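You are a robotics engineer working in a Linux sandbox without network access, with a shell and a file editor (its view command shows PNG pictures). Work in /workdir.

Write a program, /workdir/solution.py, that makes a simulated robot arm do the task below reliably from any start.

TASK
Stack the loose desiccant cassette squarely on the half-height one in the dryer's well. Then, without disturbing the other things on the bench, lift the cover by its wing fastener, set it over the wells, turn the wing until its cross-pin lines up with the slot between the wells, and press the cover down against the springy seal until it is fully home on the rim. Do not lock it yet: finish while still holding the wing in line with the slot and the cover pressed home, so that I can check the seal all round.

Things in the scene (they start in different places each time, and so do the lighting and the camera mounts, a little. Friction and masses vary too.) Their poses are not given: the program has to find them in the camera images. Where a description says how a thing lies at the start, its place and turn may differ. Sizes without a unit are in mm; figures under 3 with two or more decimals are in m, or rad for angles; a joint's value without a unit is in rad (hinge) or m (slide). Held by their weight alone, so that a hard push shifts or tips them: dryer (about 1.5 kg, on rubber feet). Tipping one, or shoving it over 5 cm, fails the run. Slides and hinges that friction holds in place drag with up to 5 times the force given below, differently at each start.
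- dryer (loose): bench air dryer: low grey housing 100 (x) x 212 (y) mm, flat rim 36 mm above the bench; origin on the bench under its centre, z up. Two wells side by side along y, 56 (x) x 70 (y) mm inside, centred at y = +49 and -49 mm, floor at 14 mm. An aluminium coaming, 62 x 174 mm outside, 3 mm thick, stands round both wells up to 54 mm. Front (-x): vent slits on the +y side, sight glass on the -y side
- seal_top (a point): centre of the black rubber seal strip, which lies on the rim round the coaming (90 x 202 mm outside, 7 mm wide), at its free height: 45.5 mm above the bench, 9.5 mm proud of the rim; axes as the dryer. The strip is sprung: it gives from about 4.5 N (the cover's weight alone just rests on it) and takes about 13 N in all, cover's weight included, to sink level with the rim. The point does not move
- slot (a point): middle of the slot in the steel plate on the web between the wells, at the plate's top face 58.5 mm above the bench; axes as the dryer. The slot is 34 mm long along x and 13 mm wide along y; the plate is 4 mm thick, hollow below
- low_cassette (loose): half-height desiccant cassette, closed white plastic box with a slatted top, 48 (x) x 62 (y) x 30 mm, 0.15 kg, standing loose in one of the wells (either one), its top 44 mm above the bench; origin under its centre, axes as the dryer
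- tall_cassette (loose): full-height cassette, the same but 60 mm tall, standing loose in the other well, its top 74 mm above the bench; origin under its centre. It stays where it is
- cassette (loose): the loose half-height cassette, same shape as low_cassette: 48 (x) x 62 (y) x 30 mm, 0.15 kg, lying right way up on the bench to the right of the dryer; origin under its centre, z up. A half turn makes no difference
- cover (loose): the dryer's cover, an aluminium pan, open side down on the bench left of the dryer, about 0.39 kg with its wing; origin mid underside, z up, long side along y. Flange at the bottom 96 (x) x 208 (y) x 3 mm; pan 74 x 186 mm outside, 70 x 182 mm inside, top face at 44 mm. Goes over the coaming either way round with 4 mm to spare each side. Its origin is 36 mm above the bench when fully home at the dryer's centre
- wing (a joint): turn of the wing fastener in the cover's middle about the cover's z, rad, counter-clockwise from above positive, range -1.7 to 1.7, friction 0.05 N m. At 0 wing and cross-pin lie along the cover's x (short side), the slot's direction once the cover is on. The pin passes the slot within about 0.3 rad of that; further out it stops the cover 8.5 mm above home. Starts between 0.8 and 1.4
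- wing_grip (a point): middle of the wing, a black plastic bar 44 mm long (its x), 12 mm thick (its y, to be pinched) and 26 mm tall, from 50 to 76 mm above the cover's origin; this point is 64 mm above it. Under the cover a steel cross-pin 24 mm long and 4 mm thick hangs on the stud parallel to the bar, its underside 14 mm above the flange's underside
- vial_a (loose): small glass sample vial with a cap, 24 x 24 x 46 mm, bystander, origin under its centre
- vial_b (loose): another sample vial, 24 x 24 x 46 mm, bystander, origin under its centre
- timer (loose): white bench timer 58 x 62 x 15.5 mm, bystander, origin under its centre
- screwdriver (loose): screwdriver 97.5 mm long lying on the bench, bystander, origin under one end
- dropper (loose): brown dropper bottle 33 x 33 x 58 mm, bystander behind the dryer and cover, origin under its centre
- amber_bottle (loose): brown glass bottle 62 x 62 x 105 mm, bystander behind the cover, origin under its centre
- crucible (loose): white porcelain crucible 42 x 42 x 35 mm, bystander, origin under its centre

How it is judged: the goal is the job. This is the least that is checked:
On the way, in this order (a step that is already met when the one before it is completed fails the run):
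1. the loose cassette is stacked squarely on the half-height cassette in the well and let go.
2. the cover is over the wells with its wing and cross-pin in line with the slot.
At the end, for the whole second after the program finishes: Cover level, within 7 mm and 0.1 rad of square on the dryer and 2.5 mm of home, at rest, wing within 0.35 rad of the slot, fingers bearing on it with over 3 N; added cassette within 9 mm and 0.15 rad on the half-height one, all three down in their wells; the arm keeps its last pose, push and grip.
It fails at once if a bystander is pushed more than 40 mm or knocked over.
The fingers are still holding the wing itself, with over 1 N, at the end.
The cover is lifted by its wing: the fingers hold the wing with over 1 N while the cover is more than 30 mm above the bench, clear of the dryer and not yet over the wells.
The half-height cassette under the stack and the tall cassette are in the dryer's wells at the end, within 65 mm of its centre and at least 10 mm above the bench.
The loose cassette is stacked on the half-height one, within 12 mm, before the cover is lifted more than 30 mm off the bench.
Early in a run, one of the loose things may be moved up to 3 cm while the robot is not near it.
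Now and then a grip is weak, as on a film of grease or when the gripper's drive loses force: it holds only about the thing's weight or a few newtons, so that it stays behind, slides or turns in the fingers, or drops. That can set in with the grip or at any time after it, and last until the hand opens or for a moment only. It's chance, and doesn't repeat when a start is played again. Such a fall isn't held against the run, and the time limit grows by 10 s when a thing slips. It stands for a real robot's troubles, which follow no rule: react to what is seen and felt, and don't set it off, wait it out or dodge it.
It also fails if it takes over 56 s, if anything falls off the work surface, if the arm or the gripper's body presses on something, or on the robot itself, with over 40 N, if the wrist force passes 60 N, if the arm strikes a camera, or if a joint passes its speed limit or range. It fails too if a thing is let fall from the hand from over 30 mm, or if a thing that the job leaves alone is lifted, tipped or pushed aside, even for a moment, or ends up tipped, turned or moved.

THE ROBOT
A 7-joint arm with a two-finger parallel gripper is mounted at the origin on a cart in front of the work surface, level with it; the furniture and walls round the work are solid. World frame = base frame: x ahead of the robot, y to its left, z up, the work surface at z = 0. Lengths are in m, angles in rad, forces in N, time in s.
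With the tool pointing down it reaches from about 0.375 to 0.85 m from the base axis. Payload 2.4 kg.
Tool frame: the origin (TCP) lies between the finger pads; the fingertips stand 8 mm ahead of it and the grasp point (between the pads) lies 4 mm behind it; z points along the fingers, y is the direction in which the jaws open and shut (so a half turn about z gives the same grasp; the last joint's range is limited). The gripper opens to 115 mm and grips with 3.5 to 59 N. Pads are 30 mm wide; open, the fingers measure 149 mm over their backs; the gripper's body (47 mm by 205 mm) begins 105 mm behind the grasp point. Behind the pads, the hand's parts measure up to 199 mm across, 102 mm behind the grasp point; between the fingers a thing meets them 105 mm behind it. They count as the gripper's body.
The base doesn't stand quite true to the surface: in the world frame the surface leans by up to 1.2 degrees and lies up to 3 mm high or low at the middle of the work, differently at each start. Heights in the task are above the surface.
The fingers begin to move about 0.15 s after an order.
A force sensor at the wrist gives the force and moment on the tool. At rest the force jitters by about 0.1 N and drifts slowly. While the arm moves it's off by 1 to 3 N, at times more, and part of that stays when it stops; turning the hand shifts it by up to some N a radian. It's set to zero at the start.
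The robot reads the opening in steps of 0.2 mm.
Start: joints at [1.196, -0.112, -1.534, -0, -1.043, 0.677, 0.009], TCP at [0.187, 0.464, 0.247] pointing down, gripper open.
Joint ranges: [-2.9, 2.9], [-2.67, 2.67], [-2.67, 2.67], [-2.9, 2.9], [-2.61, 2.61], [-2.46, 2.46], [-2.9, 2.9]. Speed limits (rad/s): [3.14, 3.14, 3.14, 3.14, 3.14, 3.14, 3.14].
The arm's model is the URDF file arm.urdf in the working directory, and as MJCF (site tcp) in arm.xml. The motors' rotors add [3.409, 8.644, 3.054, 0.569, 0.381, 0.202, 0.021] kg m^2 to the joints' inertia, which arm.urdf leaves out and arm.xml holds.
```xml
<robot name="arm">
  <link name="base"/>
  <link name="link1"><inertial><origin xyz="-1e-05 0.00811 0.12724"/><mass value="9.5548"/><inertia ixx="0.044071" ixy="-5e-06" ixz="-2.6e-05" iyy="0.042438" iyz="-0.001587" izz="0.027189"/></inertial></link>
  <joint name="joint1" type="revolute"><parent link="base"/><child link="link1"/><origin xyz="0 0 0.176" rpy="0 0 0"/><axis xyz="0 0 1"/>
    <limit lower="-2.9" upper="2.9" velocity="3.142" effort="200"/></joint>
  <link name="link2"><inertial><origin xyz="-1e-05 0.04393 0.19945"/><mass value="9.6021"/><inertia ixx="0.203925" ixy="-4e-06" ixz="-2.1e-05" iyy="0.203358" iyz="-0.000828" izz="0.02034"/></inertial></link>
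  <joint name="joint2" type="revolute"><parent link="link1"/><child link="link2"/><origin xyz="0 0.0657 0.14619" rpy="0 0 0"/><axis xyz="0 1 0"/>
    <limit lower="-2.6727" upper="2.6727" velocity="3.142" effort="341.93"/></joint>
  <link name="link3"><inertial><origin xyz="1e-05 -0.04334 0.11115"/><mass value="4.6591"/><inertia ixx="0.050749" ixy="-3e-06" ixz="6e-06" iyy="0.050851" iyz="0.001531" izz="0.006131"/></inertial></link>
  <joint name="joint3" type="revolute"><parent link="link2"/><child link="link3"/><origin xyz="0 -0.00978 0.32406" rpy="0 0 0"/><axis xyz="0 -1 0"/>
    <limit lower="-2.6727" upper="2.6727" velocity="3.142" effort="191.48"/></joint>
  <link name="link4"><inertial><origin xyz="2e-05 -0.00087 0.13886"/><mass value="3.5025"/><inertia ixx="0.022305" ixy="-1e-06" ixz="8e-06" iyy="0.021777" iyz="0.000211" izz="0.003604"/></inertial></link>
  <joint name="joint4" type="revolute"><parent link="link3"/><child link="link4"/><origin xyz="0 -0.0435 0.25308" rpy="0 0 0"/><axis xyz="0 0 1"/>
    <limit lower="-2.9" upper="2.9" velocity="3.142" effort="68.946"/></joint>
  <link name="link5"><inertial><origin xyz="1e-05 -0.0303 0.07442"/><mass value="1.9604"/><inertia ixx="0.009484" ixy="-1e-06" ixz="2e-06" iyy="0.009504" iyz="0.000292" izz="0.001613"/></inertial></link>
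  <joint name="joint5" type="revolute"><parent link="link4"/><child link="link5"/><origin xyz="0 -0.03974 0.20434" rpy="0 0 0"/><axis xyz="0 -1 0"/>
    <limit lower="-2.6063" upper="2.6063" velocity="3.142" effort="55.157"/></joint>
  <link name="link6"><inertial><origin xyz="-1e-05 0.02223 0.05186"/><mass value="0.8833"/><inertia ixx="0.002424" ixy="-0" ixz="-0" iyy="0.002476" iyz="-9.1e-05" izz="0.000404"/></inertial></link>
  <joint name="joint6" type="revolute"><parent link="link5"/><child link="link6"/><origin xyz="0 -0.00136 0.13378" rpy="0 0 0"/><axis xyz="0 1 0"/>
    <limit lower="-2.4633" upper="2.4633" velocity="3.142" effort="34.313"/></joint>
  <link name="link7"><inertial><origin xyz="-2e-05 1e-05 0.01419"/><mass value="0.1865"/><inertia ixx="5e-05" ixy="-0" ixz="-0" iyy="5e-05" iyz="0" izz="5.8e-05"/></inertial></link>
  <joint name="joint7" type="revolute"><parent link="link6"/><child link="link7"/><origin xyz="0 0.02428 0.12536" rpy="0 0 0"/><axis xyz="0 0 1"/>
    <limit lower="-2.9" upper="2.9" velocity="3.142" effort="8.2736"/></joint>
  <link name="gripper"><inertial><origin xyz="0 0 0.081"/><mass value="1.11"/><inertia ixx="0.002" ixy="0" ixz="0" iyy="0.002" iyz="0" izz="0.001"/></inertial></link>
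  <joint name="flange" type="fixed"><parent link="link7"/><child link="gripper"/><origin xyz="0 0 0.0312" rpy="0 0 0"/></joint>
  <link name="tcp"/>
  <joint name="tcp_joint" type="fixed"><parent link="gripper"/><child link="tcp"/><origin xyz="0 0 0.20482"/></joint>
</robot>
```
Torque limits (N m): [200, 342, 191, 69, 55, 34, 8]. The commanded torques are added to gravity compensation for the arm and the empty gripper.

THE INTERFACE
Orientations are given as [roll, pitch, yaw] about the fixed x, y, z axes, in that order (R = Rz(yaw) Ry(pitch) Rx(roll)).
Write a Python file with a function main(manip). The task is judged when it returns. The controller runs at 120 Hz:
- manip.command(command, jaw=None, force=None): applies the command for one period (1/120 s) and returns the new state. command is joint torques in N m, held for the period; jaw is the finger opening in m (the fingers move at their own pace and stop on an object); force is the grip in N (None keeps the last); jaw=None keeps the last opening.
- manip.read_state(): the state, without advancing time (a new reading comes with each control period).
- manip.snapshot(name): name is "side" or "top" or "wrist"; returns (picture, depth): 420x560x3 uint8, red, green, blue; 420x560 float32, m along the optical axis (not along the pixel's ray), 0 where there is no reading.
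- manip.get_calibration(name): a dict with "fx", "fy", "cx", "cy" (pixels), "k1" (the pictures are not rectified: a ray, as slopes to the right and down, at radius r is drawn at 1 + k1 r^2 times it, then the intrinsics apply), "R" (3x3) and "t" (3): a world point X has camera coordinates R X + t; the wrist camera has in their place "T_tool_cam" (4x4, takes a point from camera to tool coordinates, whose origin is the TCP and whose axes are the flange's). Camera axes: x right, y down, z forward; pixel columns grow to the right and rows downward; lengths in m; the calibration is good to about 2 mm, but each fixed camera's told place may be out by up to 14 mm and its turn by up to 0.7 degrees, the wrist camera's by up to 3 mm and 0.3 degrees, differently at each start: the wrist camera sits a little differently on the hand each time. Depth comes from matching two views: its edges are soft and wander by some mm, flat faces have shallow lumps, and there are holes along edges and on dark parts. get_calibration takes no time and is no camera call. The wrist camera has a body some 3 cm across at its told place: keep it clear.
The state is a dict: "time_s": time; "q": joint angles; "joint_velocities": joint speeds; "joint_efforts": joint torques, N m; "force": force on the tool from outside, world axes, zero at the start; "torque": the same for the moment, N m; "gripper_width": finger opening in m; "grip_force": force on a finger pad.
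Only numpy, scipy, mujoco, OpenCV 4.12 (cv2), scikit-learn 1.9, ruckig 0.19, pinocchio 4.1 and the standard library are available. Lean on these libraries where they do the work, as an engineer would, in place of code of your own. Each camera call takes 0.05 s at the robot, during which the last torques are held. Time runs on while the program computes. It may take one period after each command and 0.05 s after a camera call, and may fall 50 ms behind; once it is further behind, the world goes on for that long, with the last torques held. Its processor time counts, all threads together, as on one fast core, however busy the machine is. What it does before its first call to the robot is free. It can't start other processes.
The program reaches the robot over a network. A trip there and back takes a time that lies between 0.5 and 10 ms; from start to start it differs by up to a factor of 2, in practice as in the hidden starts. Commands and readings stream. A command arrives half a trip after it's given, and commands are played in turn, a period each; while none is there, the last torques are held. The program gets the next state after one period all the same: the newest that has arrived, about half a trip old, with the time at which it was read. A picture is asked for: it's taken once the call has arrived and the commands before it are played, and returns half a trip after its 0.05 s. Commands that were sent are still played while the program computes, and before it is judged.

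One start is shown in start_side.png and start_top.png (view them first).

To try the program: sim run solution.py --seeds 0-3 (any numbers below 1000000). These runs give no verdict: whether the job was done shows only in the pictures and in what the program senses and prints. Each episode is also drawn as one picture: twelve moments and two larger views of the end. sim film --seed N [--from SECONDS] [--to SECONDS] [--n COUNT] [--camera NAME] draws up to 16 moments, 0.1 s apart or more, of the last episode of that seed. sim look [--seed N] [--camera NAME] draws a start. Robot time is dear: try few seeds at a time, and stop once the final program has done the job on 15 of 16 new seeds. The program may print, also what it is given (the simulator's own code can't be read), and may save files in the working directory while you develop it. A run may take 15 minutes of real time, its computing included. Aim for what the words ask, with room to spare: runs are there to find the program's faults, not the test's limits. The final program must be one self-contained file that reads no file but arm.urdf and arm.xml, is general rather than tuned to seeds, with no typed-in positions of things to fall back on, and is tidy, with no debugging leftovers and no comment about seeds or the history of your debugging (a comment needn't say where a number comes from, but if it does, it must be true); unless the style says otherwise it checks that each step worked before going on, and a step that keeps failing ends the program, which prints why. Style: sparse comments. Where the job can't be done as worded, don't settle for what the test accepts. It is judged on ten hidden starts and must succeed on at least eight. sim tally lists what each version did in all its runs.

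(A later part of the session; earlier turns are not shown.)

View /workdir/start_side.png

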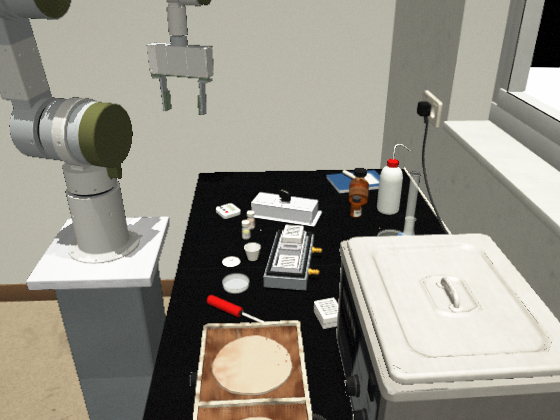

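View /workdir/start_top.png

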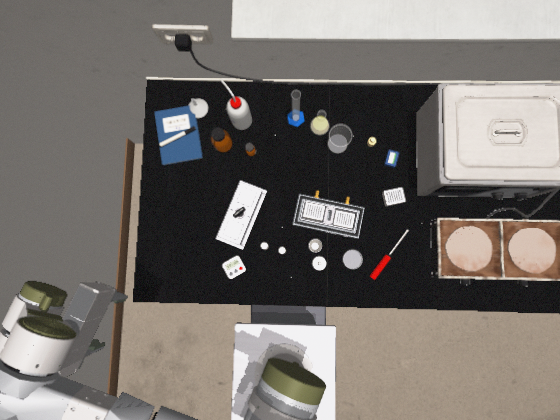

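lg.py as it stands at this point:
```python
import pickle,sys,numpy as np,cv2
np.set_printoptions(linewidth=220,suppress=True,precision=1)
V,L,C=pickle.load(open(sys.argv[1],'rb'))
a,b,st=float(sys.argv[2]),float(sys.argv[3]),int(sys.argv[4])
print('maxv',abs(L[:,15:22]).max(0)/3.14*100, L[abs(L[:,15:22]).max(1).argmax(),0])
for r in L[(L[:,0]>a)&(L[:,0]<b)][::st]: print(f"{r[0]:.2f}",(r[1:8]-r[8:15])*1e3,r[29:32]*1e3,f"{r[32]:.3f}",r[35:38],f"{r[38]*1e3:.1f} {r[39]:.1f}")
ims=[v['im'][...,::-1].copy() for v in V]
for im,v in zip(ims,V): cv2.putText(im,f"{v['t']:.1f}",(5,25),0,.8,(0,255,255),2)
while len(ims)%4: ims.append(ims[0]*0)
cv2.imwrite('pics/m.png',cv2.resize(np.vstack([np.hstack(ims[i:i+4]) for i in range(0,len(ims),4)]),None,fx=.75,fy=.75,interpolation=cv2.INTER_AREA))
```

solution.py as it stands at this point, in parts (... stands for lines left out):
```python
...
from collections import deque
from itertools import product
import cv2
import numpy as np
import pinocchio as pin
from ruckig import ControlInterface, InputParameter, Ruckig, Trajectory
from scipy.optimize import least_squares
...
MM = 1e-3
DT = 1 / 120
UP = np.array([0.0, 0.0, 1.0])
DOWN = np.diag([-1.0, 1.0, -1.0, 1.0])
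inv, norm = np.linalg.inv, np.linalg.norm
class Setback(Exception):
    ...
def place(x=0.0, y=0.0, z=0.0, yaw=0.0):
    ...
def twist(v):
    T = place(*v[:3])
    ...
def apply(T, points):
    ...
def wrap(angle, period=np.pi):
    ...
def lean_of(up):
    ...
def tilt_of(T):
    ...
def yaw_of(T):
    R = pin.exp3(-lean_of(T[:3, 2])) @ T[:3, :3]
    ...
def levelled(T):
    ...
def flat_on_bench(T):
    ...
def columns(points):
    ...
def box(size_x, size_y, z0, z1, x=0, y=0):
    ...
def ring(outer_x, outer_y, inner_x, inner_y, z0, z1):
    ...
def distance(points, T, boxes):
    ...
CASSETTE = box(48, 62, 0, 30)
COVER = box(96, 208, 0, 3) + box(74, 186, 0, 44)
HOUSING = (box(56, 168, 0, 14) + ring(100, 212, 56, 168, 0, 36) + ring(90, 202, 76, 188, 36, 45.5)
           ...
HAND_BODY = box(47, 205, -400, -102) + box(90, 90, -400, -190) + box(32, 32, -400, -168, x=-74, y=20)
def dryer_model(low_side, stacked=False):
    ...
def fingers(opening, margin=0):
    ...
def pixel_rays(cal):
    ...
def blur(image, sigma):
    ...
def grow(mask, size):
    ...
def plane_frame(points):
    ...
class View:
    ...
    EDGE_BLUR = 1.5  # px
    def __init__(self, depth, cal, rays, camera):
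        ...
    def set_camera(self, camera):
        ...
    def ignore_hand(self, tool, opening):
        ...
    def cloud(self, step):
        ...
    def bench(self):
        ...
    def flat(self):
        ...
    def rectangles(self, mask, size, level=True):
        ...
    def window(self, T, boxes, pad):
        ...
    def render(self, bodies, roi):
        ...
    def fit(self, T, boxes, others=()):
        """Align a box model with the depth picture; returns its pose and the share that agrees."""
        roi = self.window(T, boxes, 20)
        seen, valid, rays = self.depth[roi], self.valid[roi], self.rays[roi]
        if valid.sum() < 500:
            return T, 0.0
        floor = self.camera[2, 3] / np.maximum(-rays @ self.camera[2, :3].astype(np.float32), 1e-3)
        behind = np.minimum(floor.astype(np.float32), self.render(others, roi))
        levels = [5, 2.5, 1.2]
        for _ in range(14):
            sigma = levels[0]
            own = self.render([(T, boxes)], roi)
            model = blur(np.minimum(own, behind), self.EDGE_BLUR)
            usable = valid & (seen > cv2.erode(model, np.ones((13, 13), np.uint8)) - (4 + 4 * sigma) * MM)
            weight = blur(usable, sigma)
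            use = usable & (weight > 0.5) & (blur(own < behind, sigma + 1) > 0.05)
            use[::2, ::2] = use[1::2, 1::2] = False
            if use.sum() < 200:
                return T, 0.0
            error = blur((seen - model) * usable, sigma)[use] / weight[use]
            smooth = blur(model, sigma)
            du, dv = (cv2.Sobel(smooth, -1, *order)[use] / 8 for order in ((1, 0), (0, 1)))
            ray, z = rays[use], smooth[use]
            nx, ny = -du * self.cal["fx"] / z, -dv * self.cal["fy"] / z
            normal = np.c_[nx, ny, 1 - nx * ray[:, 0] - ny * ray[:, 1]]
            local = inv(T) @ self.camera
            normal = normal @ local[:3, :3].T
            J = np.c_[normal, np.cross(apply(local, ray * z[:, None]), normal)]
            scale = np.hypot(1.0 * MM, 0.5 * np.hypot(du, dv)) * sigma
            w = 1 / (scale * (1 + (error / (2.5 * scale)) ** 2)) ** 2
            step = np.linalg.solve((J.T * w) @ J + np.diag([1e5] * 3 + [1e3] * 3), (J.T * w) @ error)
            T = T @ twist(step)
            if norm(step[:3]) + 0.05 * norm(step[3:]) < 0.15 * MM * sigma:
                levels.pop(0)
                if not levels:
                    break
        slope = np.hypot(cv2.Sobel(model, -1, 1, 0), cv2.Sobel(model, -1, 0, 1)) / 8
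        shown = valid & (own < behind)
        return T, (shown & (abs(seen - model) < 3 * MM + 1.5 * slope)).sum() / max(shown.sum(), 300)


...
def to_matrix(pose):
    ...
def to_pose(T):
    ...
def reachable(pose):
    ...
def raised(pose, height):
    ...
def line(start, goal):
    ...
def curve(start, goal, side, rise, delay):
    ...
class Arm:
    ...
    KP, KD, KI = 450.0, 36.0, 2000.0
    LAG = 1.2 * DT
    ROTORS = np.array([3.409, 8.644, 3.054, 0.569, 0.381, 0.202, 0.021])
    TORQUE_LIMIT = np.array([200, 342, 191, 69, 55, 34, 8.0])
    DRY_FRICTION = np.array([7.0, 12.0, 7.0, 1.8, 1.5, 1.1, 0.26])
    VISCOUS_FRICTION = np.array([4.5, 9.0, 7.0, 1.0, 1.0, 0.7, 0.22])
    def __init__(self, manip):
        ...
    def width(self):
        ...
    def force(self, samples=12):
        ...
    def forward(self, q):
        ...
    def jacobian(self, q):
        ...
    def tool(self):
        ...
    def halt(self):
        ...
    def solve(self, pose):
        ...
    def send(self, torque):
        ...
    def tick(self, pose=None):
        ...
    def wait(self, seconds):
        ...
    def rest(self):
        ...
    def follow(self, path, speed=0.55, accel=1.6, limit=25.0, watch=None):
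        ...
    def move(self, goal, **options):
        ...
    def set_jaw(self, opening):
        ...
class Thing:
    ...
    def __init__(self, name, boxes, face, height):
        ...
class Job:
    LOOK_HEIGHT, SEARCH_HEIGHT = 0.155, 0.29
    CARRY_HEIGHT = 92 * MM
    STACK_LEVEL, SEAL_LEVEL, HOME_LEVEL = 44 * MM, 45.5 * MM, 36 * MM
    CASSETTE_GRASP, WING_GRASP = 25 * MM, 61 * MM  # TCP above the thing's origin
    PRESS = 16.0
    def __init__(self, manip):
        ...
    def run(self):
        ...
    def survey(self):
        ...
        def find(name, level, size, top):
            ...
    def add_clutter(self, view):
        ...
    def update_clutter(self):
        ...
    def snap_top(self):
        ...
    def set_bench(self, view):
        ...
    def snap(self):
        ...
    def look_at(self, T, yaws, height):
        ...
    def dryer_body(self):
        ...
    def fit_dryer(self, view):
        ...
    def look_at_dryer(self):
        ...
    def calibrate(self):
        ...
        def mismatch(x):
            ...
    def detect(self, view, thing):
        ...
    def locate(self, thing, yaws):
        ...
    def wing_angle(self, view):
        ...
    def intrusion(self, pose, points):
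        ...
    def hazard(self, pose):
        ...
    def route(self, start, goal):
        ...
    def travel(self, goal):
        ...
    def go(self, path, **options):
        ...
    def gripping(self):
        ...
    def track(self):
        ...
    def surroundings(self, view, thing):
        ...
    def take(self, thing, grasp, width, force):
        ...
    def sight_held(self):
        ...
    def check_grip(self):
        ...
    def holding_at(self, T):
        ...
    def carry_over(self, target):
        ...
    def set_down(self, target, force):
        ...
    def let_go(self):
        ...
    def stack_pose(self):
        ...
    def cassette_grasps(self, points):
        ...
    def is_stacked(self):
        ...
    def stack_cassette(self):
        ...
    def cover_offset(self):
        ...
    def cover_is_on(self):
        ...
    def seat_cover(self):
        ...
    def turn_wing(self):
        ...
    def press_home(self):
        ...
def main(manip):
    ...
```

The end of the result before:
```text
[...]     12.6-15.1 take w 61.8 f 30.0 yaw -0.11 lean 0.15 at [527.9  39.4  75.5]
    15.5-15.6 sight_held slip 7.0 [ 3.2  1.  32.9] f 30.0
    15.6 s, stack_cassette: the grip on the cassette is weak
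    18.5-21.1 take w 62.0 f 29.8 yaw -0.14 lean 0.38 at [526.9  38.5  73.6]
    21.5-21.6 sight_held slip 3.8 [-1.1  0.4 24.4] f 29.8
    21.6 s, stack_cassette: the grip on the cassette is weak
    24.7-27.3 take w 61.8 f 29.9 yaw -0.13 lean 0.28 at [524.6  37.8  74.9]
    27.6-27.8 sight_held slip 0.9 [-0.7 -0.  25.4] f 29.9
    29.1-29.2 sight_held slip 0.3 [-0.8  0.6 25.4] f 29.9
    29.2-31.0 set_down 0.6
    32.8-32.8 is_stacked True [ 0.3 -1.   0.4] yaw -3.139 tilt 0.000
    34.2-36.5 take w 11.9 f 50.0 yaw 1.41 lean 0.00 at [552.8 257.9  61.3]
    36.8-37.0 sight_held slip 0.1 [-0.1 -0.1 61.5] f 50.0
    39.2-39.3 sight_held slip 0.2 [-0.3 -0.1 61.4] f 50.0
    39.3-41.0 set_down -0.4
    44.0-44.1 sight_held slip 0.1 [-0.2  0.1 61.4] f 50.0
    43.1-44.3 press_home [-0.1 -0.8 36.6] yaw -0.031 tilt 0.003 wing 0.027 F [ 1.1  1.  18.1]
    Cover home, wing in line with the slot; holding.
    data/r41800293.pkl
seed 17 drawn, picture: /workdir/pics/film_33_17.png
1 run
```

```bash
cd /workdir; python lg.py data/r41410366.pkl 0 0 4; cp pics/m.png pics/m1.png;  python lg.py data/r41800293.pkl 0 0 4; cp pics/m.png pics/m2.png; python lg.py data/r41096717.pkl 0 0 4
```

View /workdir/pics/m1.png

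View /workdir/pics/m2.png

View /workdir/pics/m.png

```text
maxv [43.9 27.4 22.3 15.1 12.7 17.8 66. ] 20.2583
maxv [34.5 25.4 26.6  3.5 10.5 24.9 65.7] 25.3917
maxv [37.3 28.3 26.8  1.7 11.6 10.1 65.1] 2.975
```

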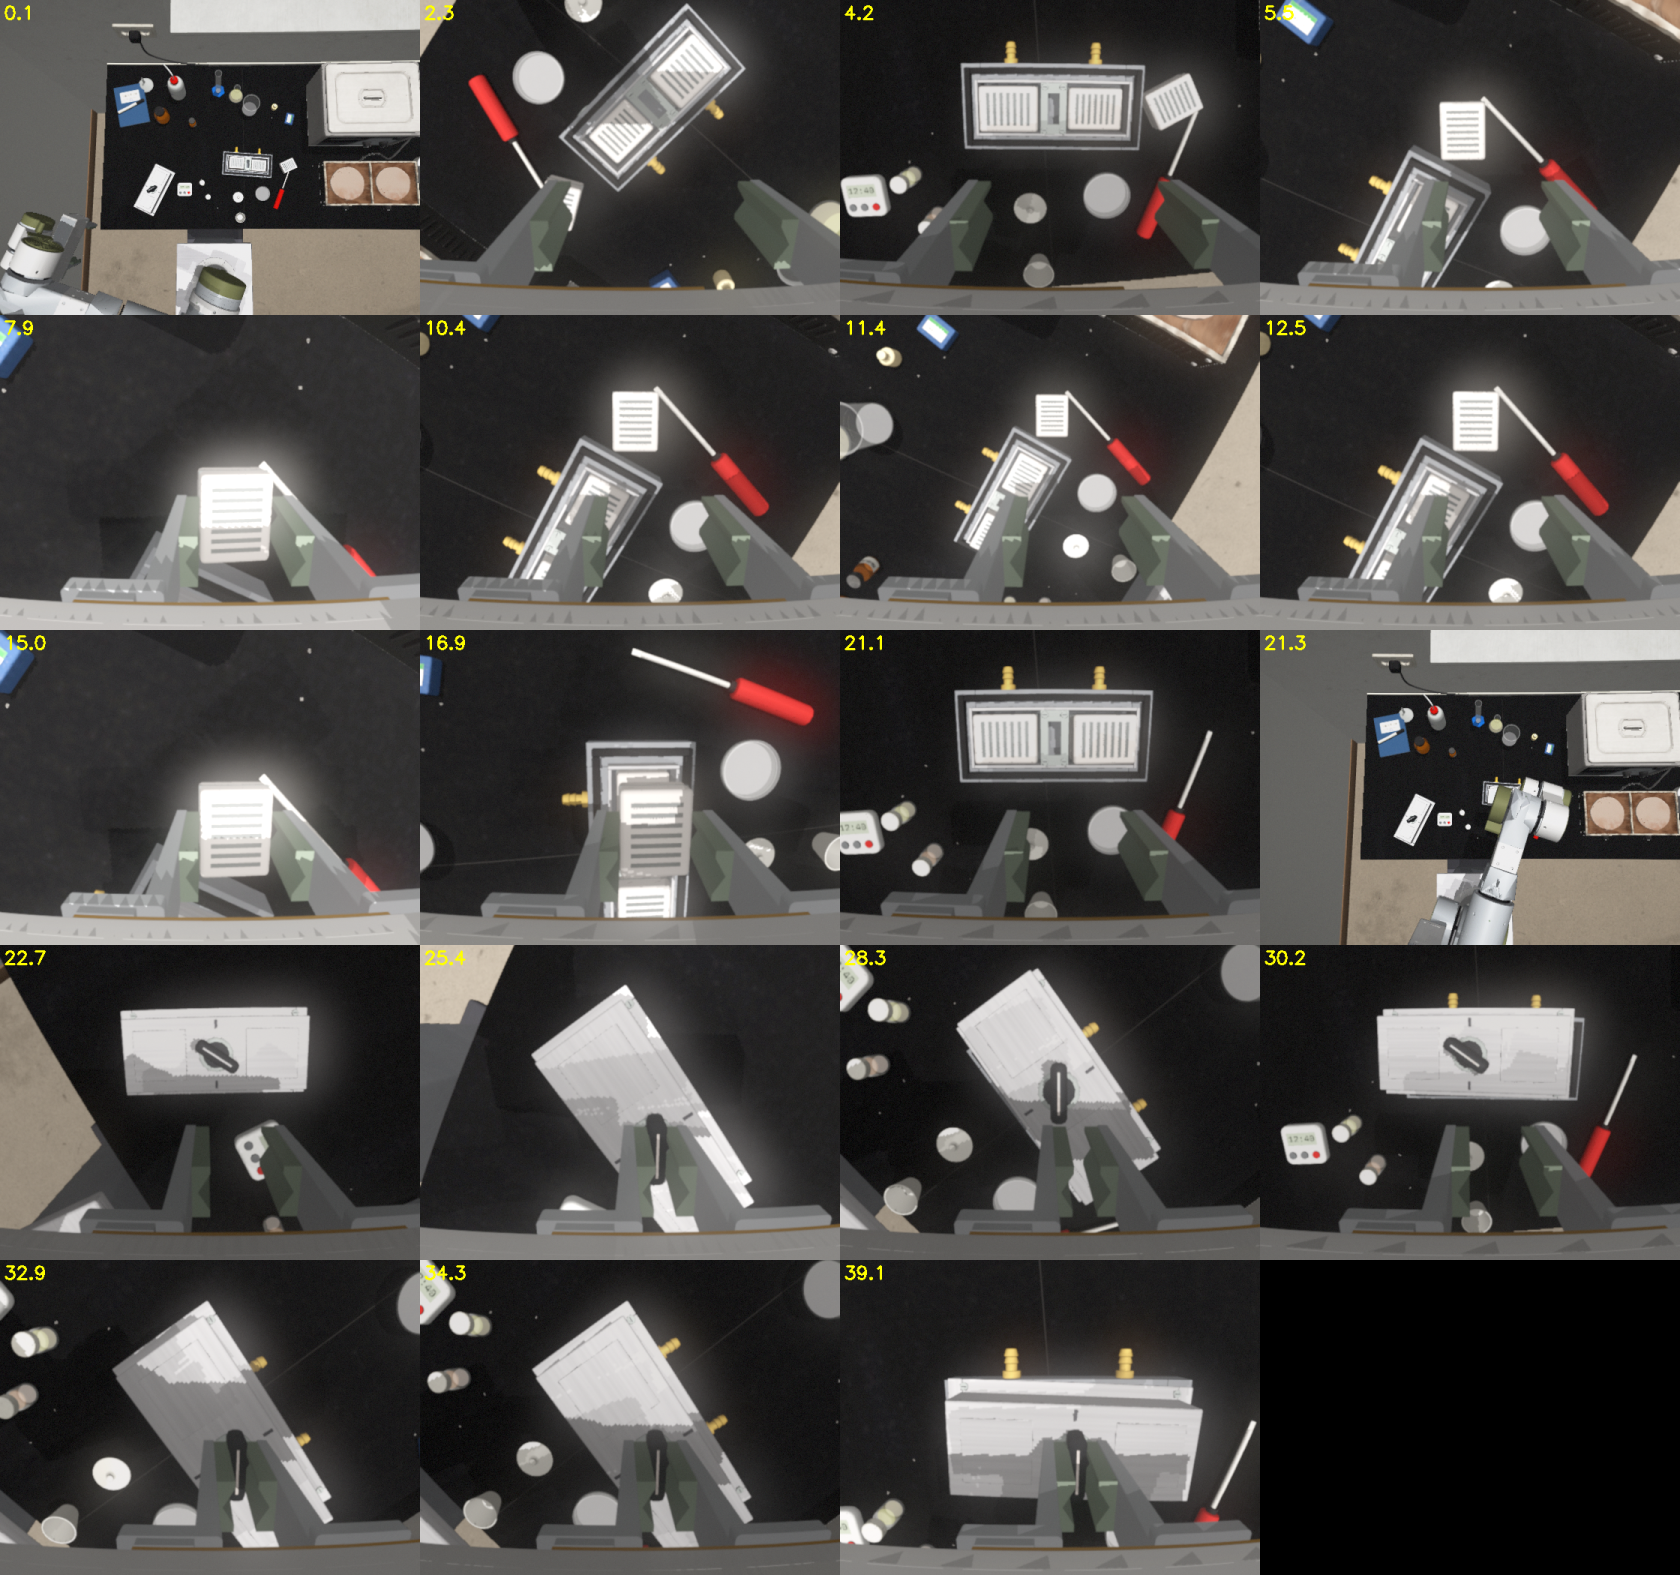

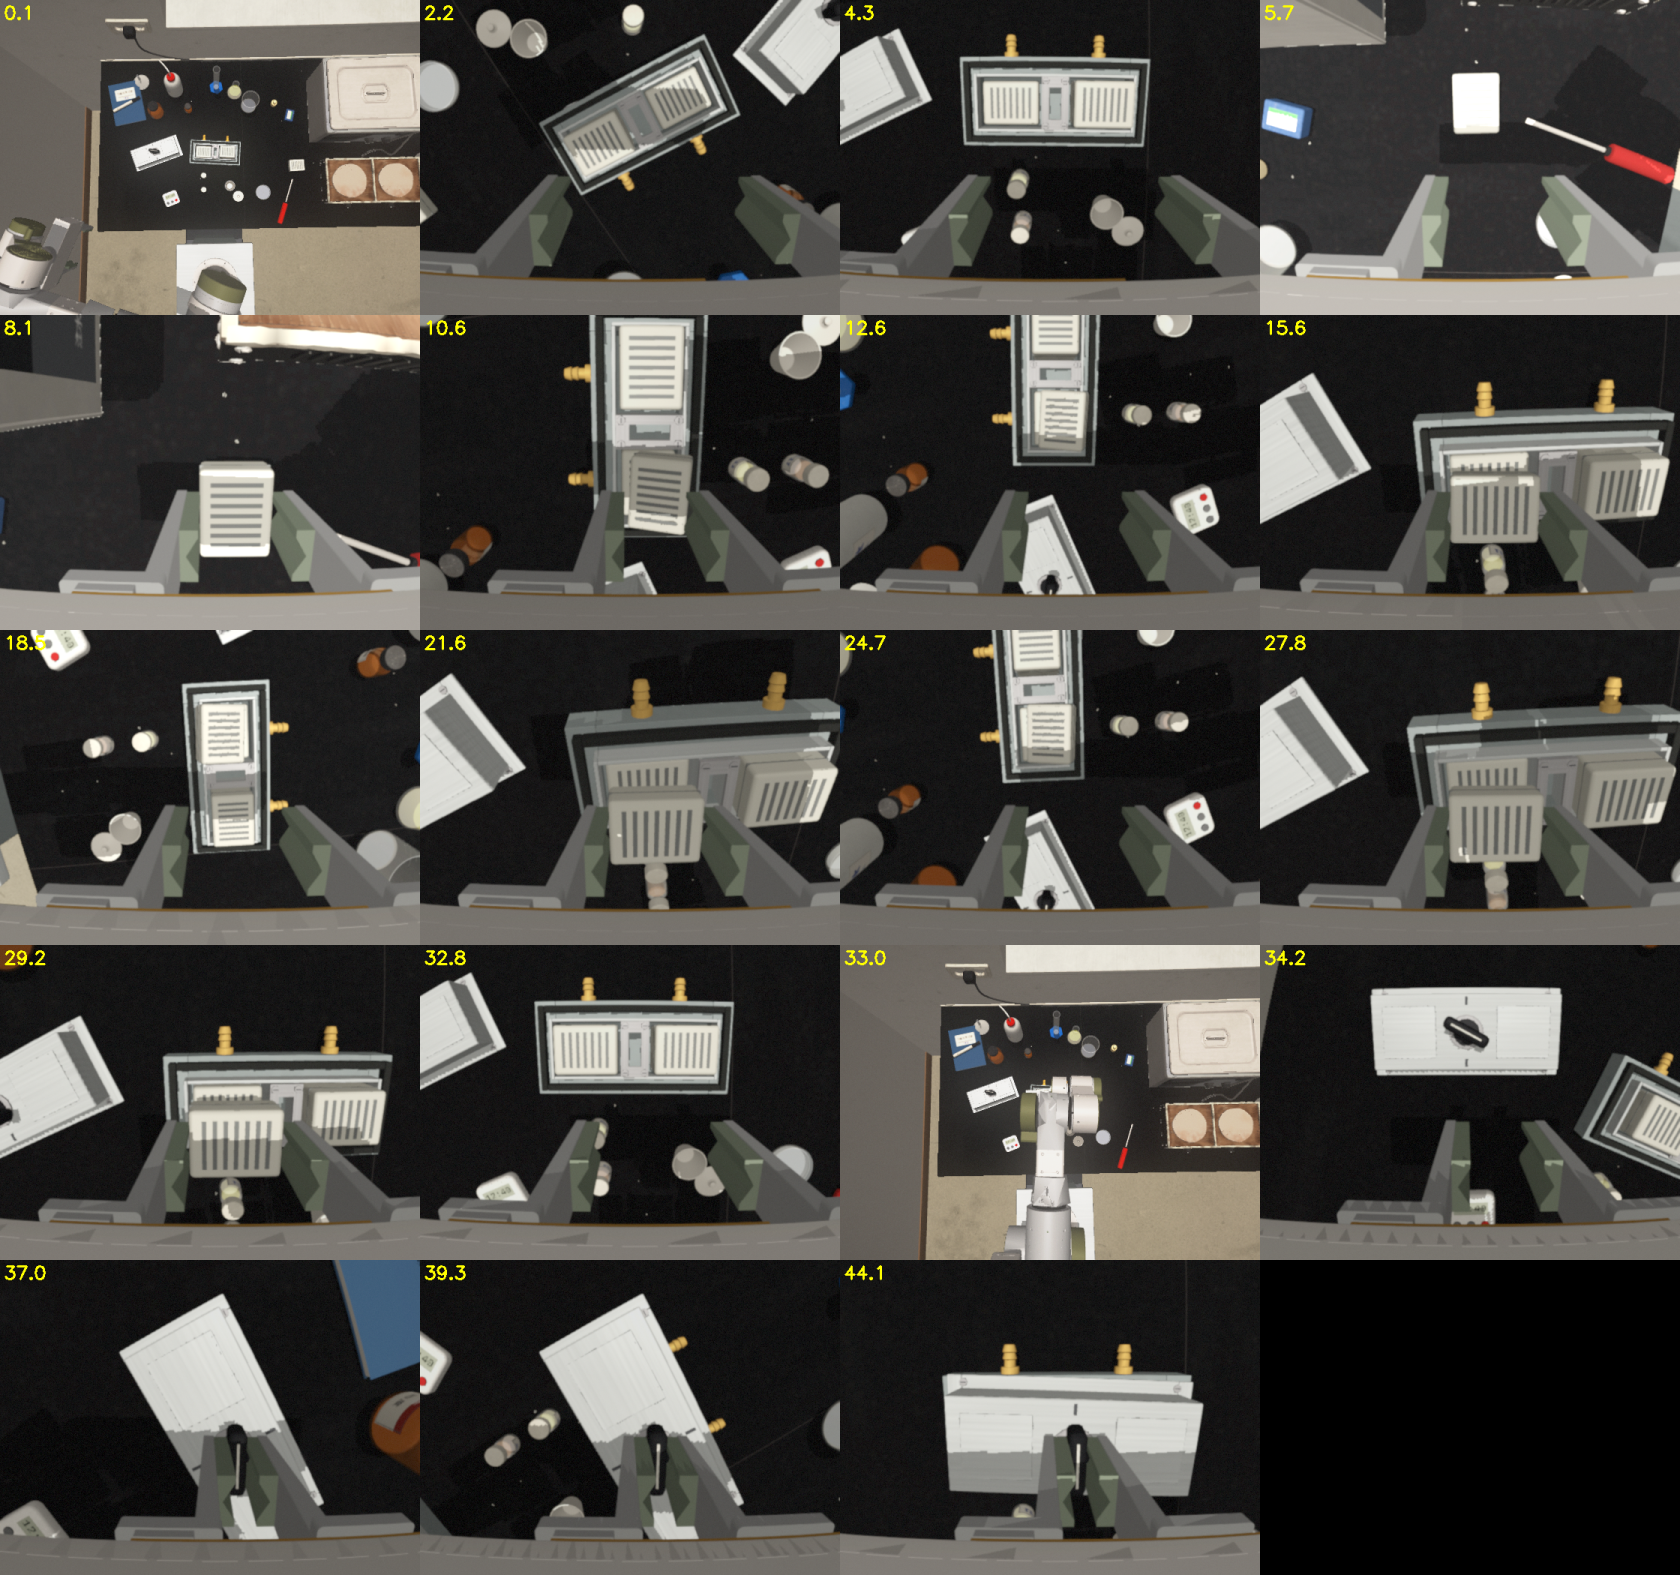

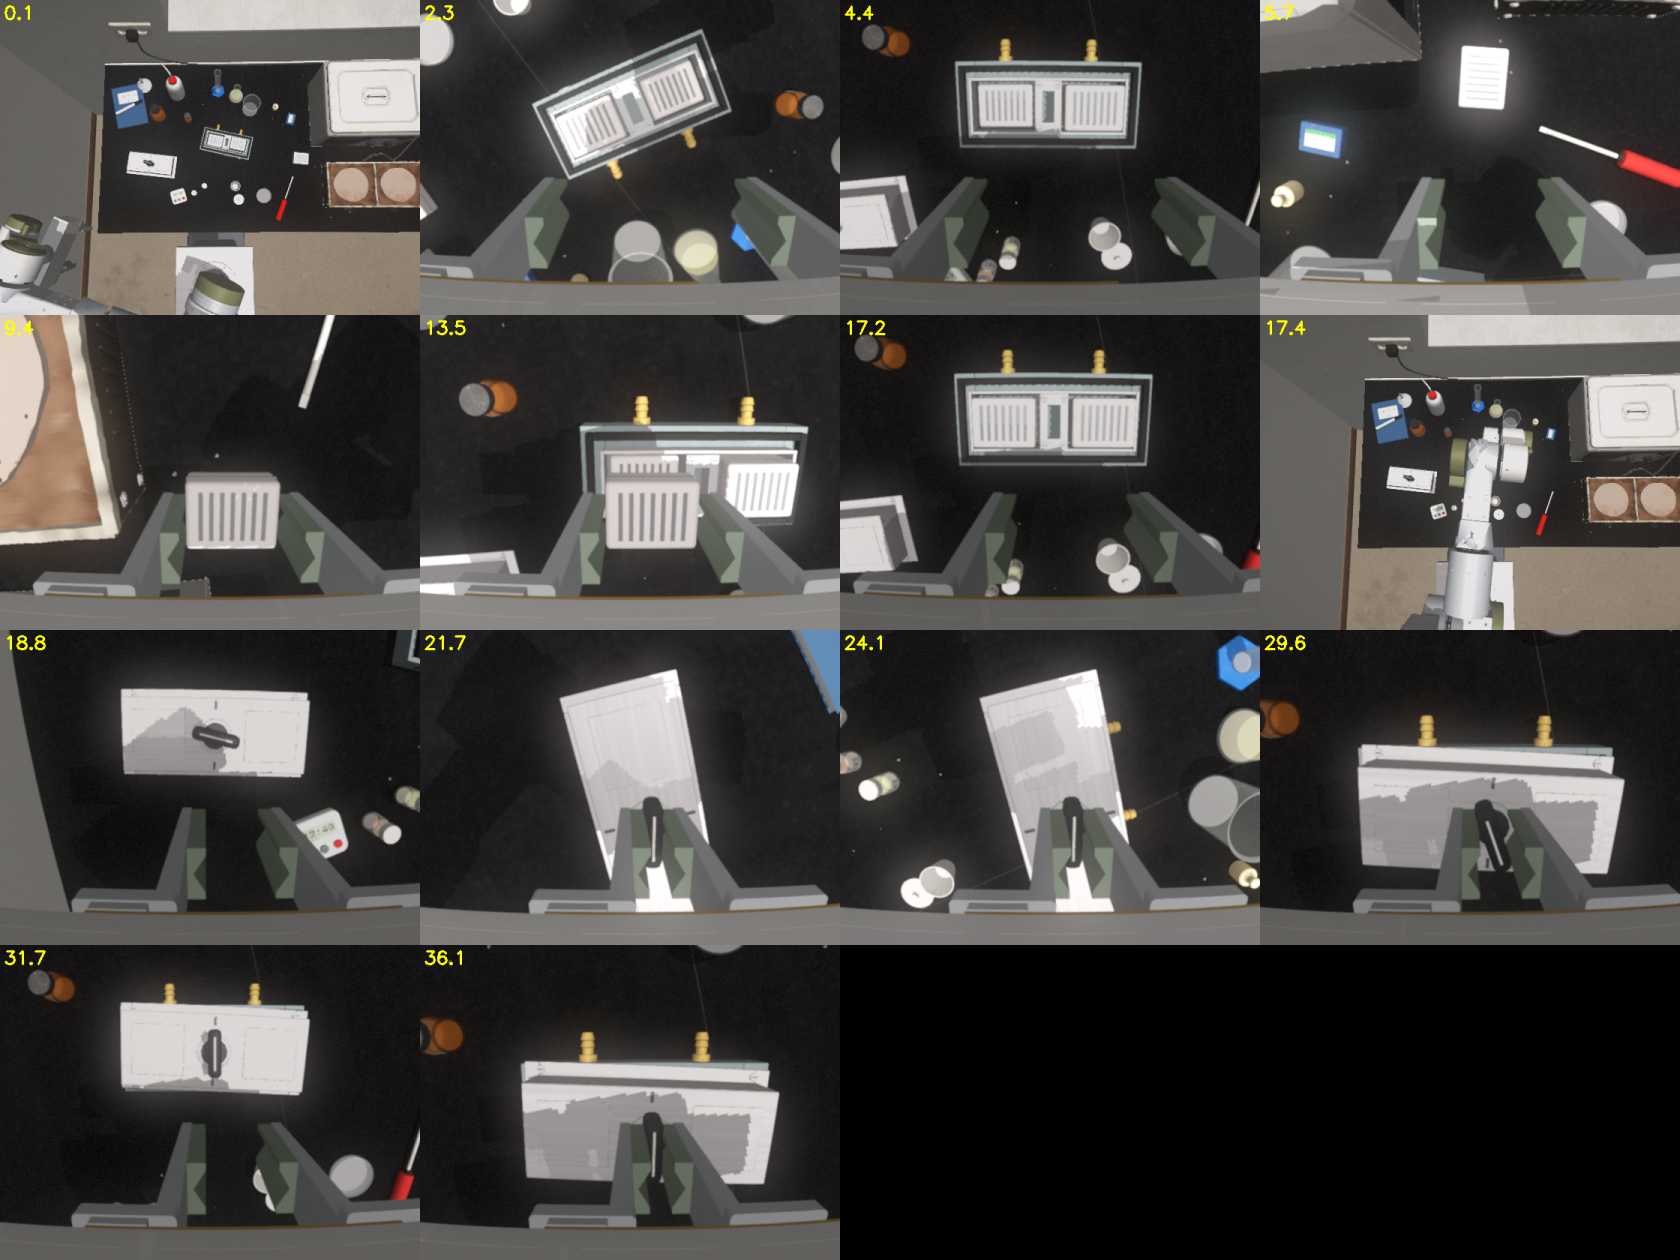

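```bash
cd /workdir; cat > replay.py <<'E'
import pickle,glob,sys
from solution import *
np.set_printoptions(linewidth=220,suppress=True,precision=3)
bench=[];hand=[];miss=0;R={}
for f in sorted(glob.glob('data/r*.pkl')):
    V,L,C=pickle.load(open(f,'rb'))
    for v in V:
        if v['n']!='wrist' or v['low'] is None or v['t']<5 or (v['t']>13 and '41800293' not in f): continue
        if 'r' not in R: R['r']=pixel_rays(v['cal'])
        w=View(v['dep'],v['cal'],R['r'],v['tool']@v['mount']); w.ignore_hand(v['tool'],v['w'])
        j=Job.__new__(Job); j.dryer=v['dryer']; j.low_side=v['low']; j.stacked=False
        if v['tool'][2,3]>.15:
            for face in w.rectangles(w.flat(),(48,62),False):
                res=apply(j.dryer,MM*np.array([[0,49*j.low_side,44],[0,-49*j.low_side,74]]))
                if face[2,3]>.026 and norm(res-face[:3,3],axis=1).min()>.012:
                    T,a=w.fit(face@place(z=-.03),CASSETTE,[j.dryer_body()]); bench.append((tilt_of(face),tilt_of(T),a,T[2,3]*1e3,norm((T@place(z=.03)-face)[:2,3])*1e3))
                    if tilt_of(T)>.03 or a<.9: print(f,round(v['t'],1),np.array(bench[-1]))
        elif abs(v['w']-.055)<.009 and v['cas'][2,3]>.005:
            T,a=w.fit(v['cas'],CASSETTE,[j.dryer_body()]); H=inv(v['tool'])@T; hand.append((tilt_of(DOWN@H),a,*H[:3,3]*1e3))
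for x in (bench,hand):
    x=np.array(x); print(len(x),'\n',np.percentile(x,[0,10,50,90,100],axis=0))
E
export OMP_NUM_THREADS=1; python replay.py; python - <<'E'
s=open('/workdir/solution.py').read()
a="ray, z = rays[use], smooth[use]\n"
assert a in s
s=s.replace(a,"""reach = 2 * round(2 * sigma) + 5  # a blurred edge moves with its near side
            ray, z = rays[use], cv2.erode(np.minimum(own, behind), np.ones((reach, reach), np.uint8))[use]
""")
open('/workdir/solution.py','w').write(s)
E
python replay.py
```

```text
data/r41410366.pkl 5.5 [ 0.004  0.113  0.929 -0.228  1.544]
data/r41410366.pkl 10.4 [ 0.004  0.26   0.655 -0.044  3.714]
data/r41410366.pkl 11.4 [ 0.009  0.335  0.658 -0.001  6.097]
data/r41410366.pkl 12.5 [0.003 0.07  0.993 0.056 1.246]
data/r41800293.pkl 12.6 [ 0.248  0.349  0.958 50.499  3.109]
data/r41800293.pkl 18.5 [ 0.259  0.377  0.909 50.33   2.438]
data/r41800293.pkl 24.7 [ 0.265  0.281  0.992 50.916  1.958]
30 
 [[ 0.     0.003  0.655 -0.228  0.814]
 [ 0.002  0.003  0.927 -0.103  0.976]
 [ 0.003  0.008  0.998  0.102  1.238]
 [ 0.033  0.286  1.    44.962  2.505]
 [ 0.265  0.377  1.    50.916  6.097]]
36 
 [[ 0.005  0.948 -1.553 -0.161 24.082]
 [ 0.009  0.954 -0.842  0.115 25.33 ]
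 [ 0.014  0.964 -0.002  0.501 25.888]
 [ 0.041  0.971  0.64   0.852 26.101]
 [ 0.148  0.987  2.915  2.388 33.055]]
data/r41410366.pkl 11.4 [0.009 0.075 0.995 0.277 1.751]
data/r41800293.pkl 12.6 [ 0.248  0.351  0.92  50.264  3.591]
data/r41800293.pkl 18.5 [ 0.259  0.281  0.969 50.423  1.474]
data/r41800293.pkl 24.7 [ 0.265  0.285  0.994 50.845  2.191]
30 
 [[ 0.     0.001  0.92  -0.178  0.836]
 [ 0.002  0.002  0.992 -0.079  0.965]
 [ 0.003  0.005  0.998  0.098  1.188]
 [ 0.033  0.095  1.    44.729  1.609]
 [ 0.265  0.351  1.    50.845  3.591]]
36 
 [[ 0.001  0.953 -1.503 -0.276 24.059]
 [ 0.002  0.958 -0.335  0.036 25.301]
 [ 0.004  0.965  0.203  0.422 25.854]
 [ 0.006  0.97   0.84   0.677 26.075]
 [ 0.115  0.983  2.339  2.455 33.224]]
```

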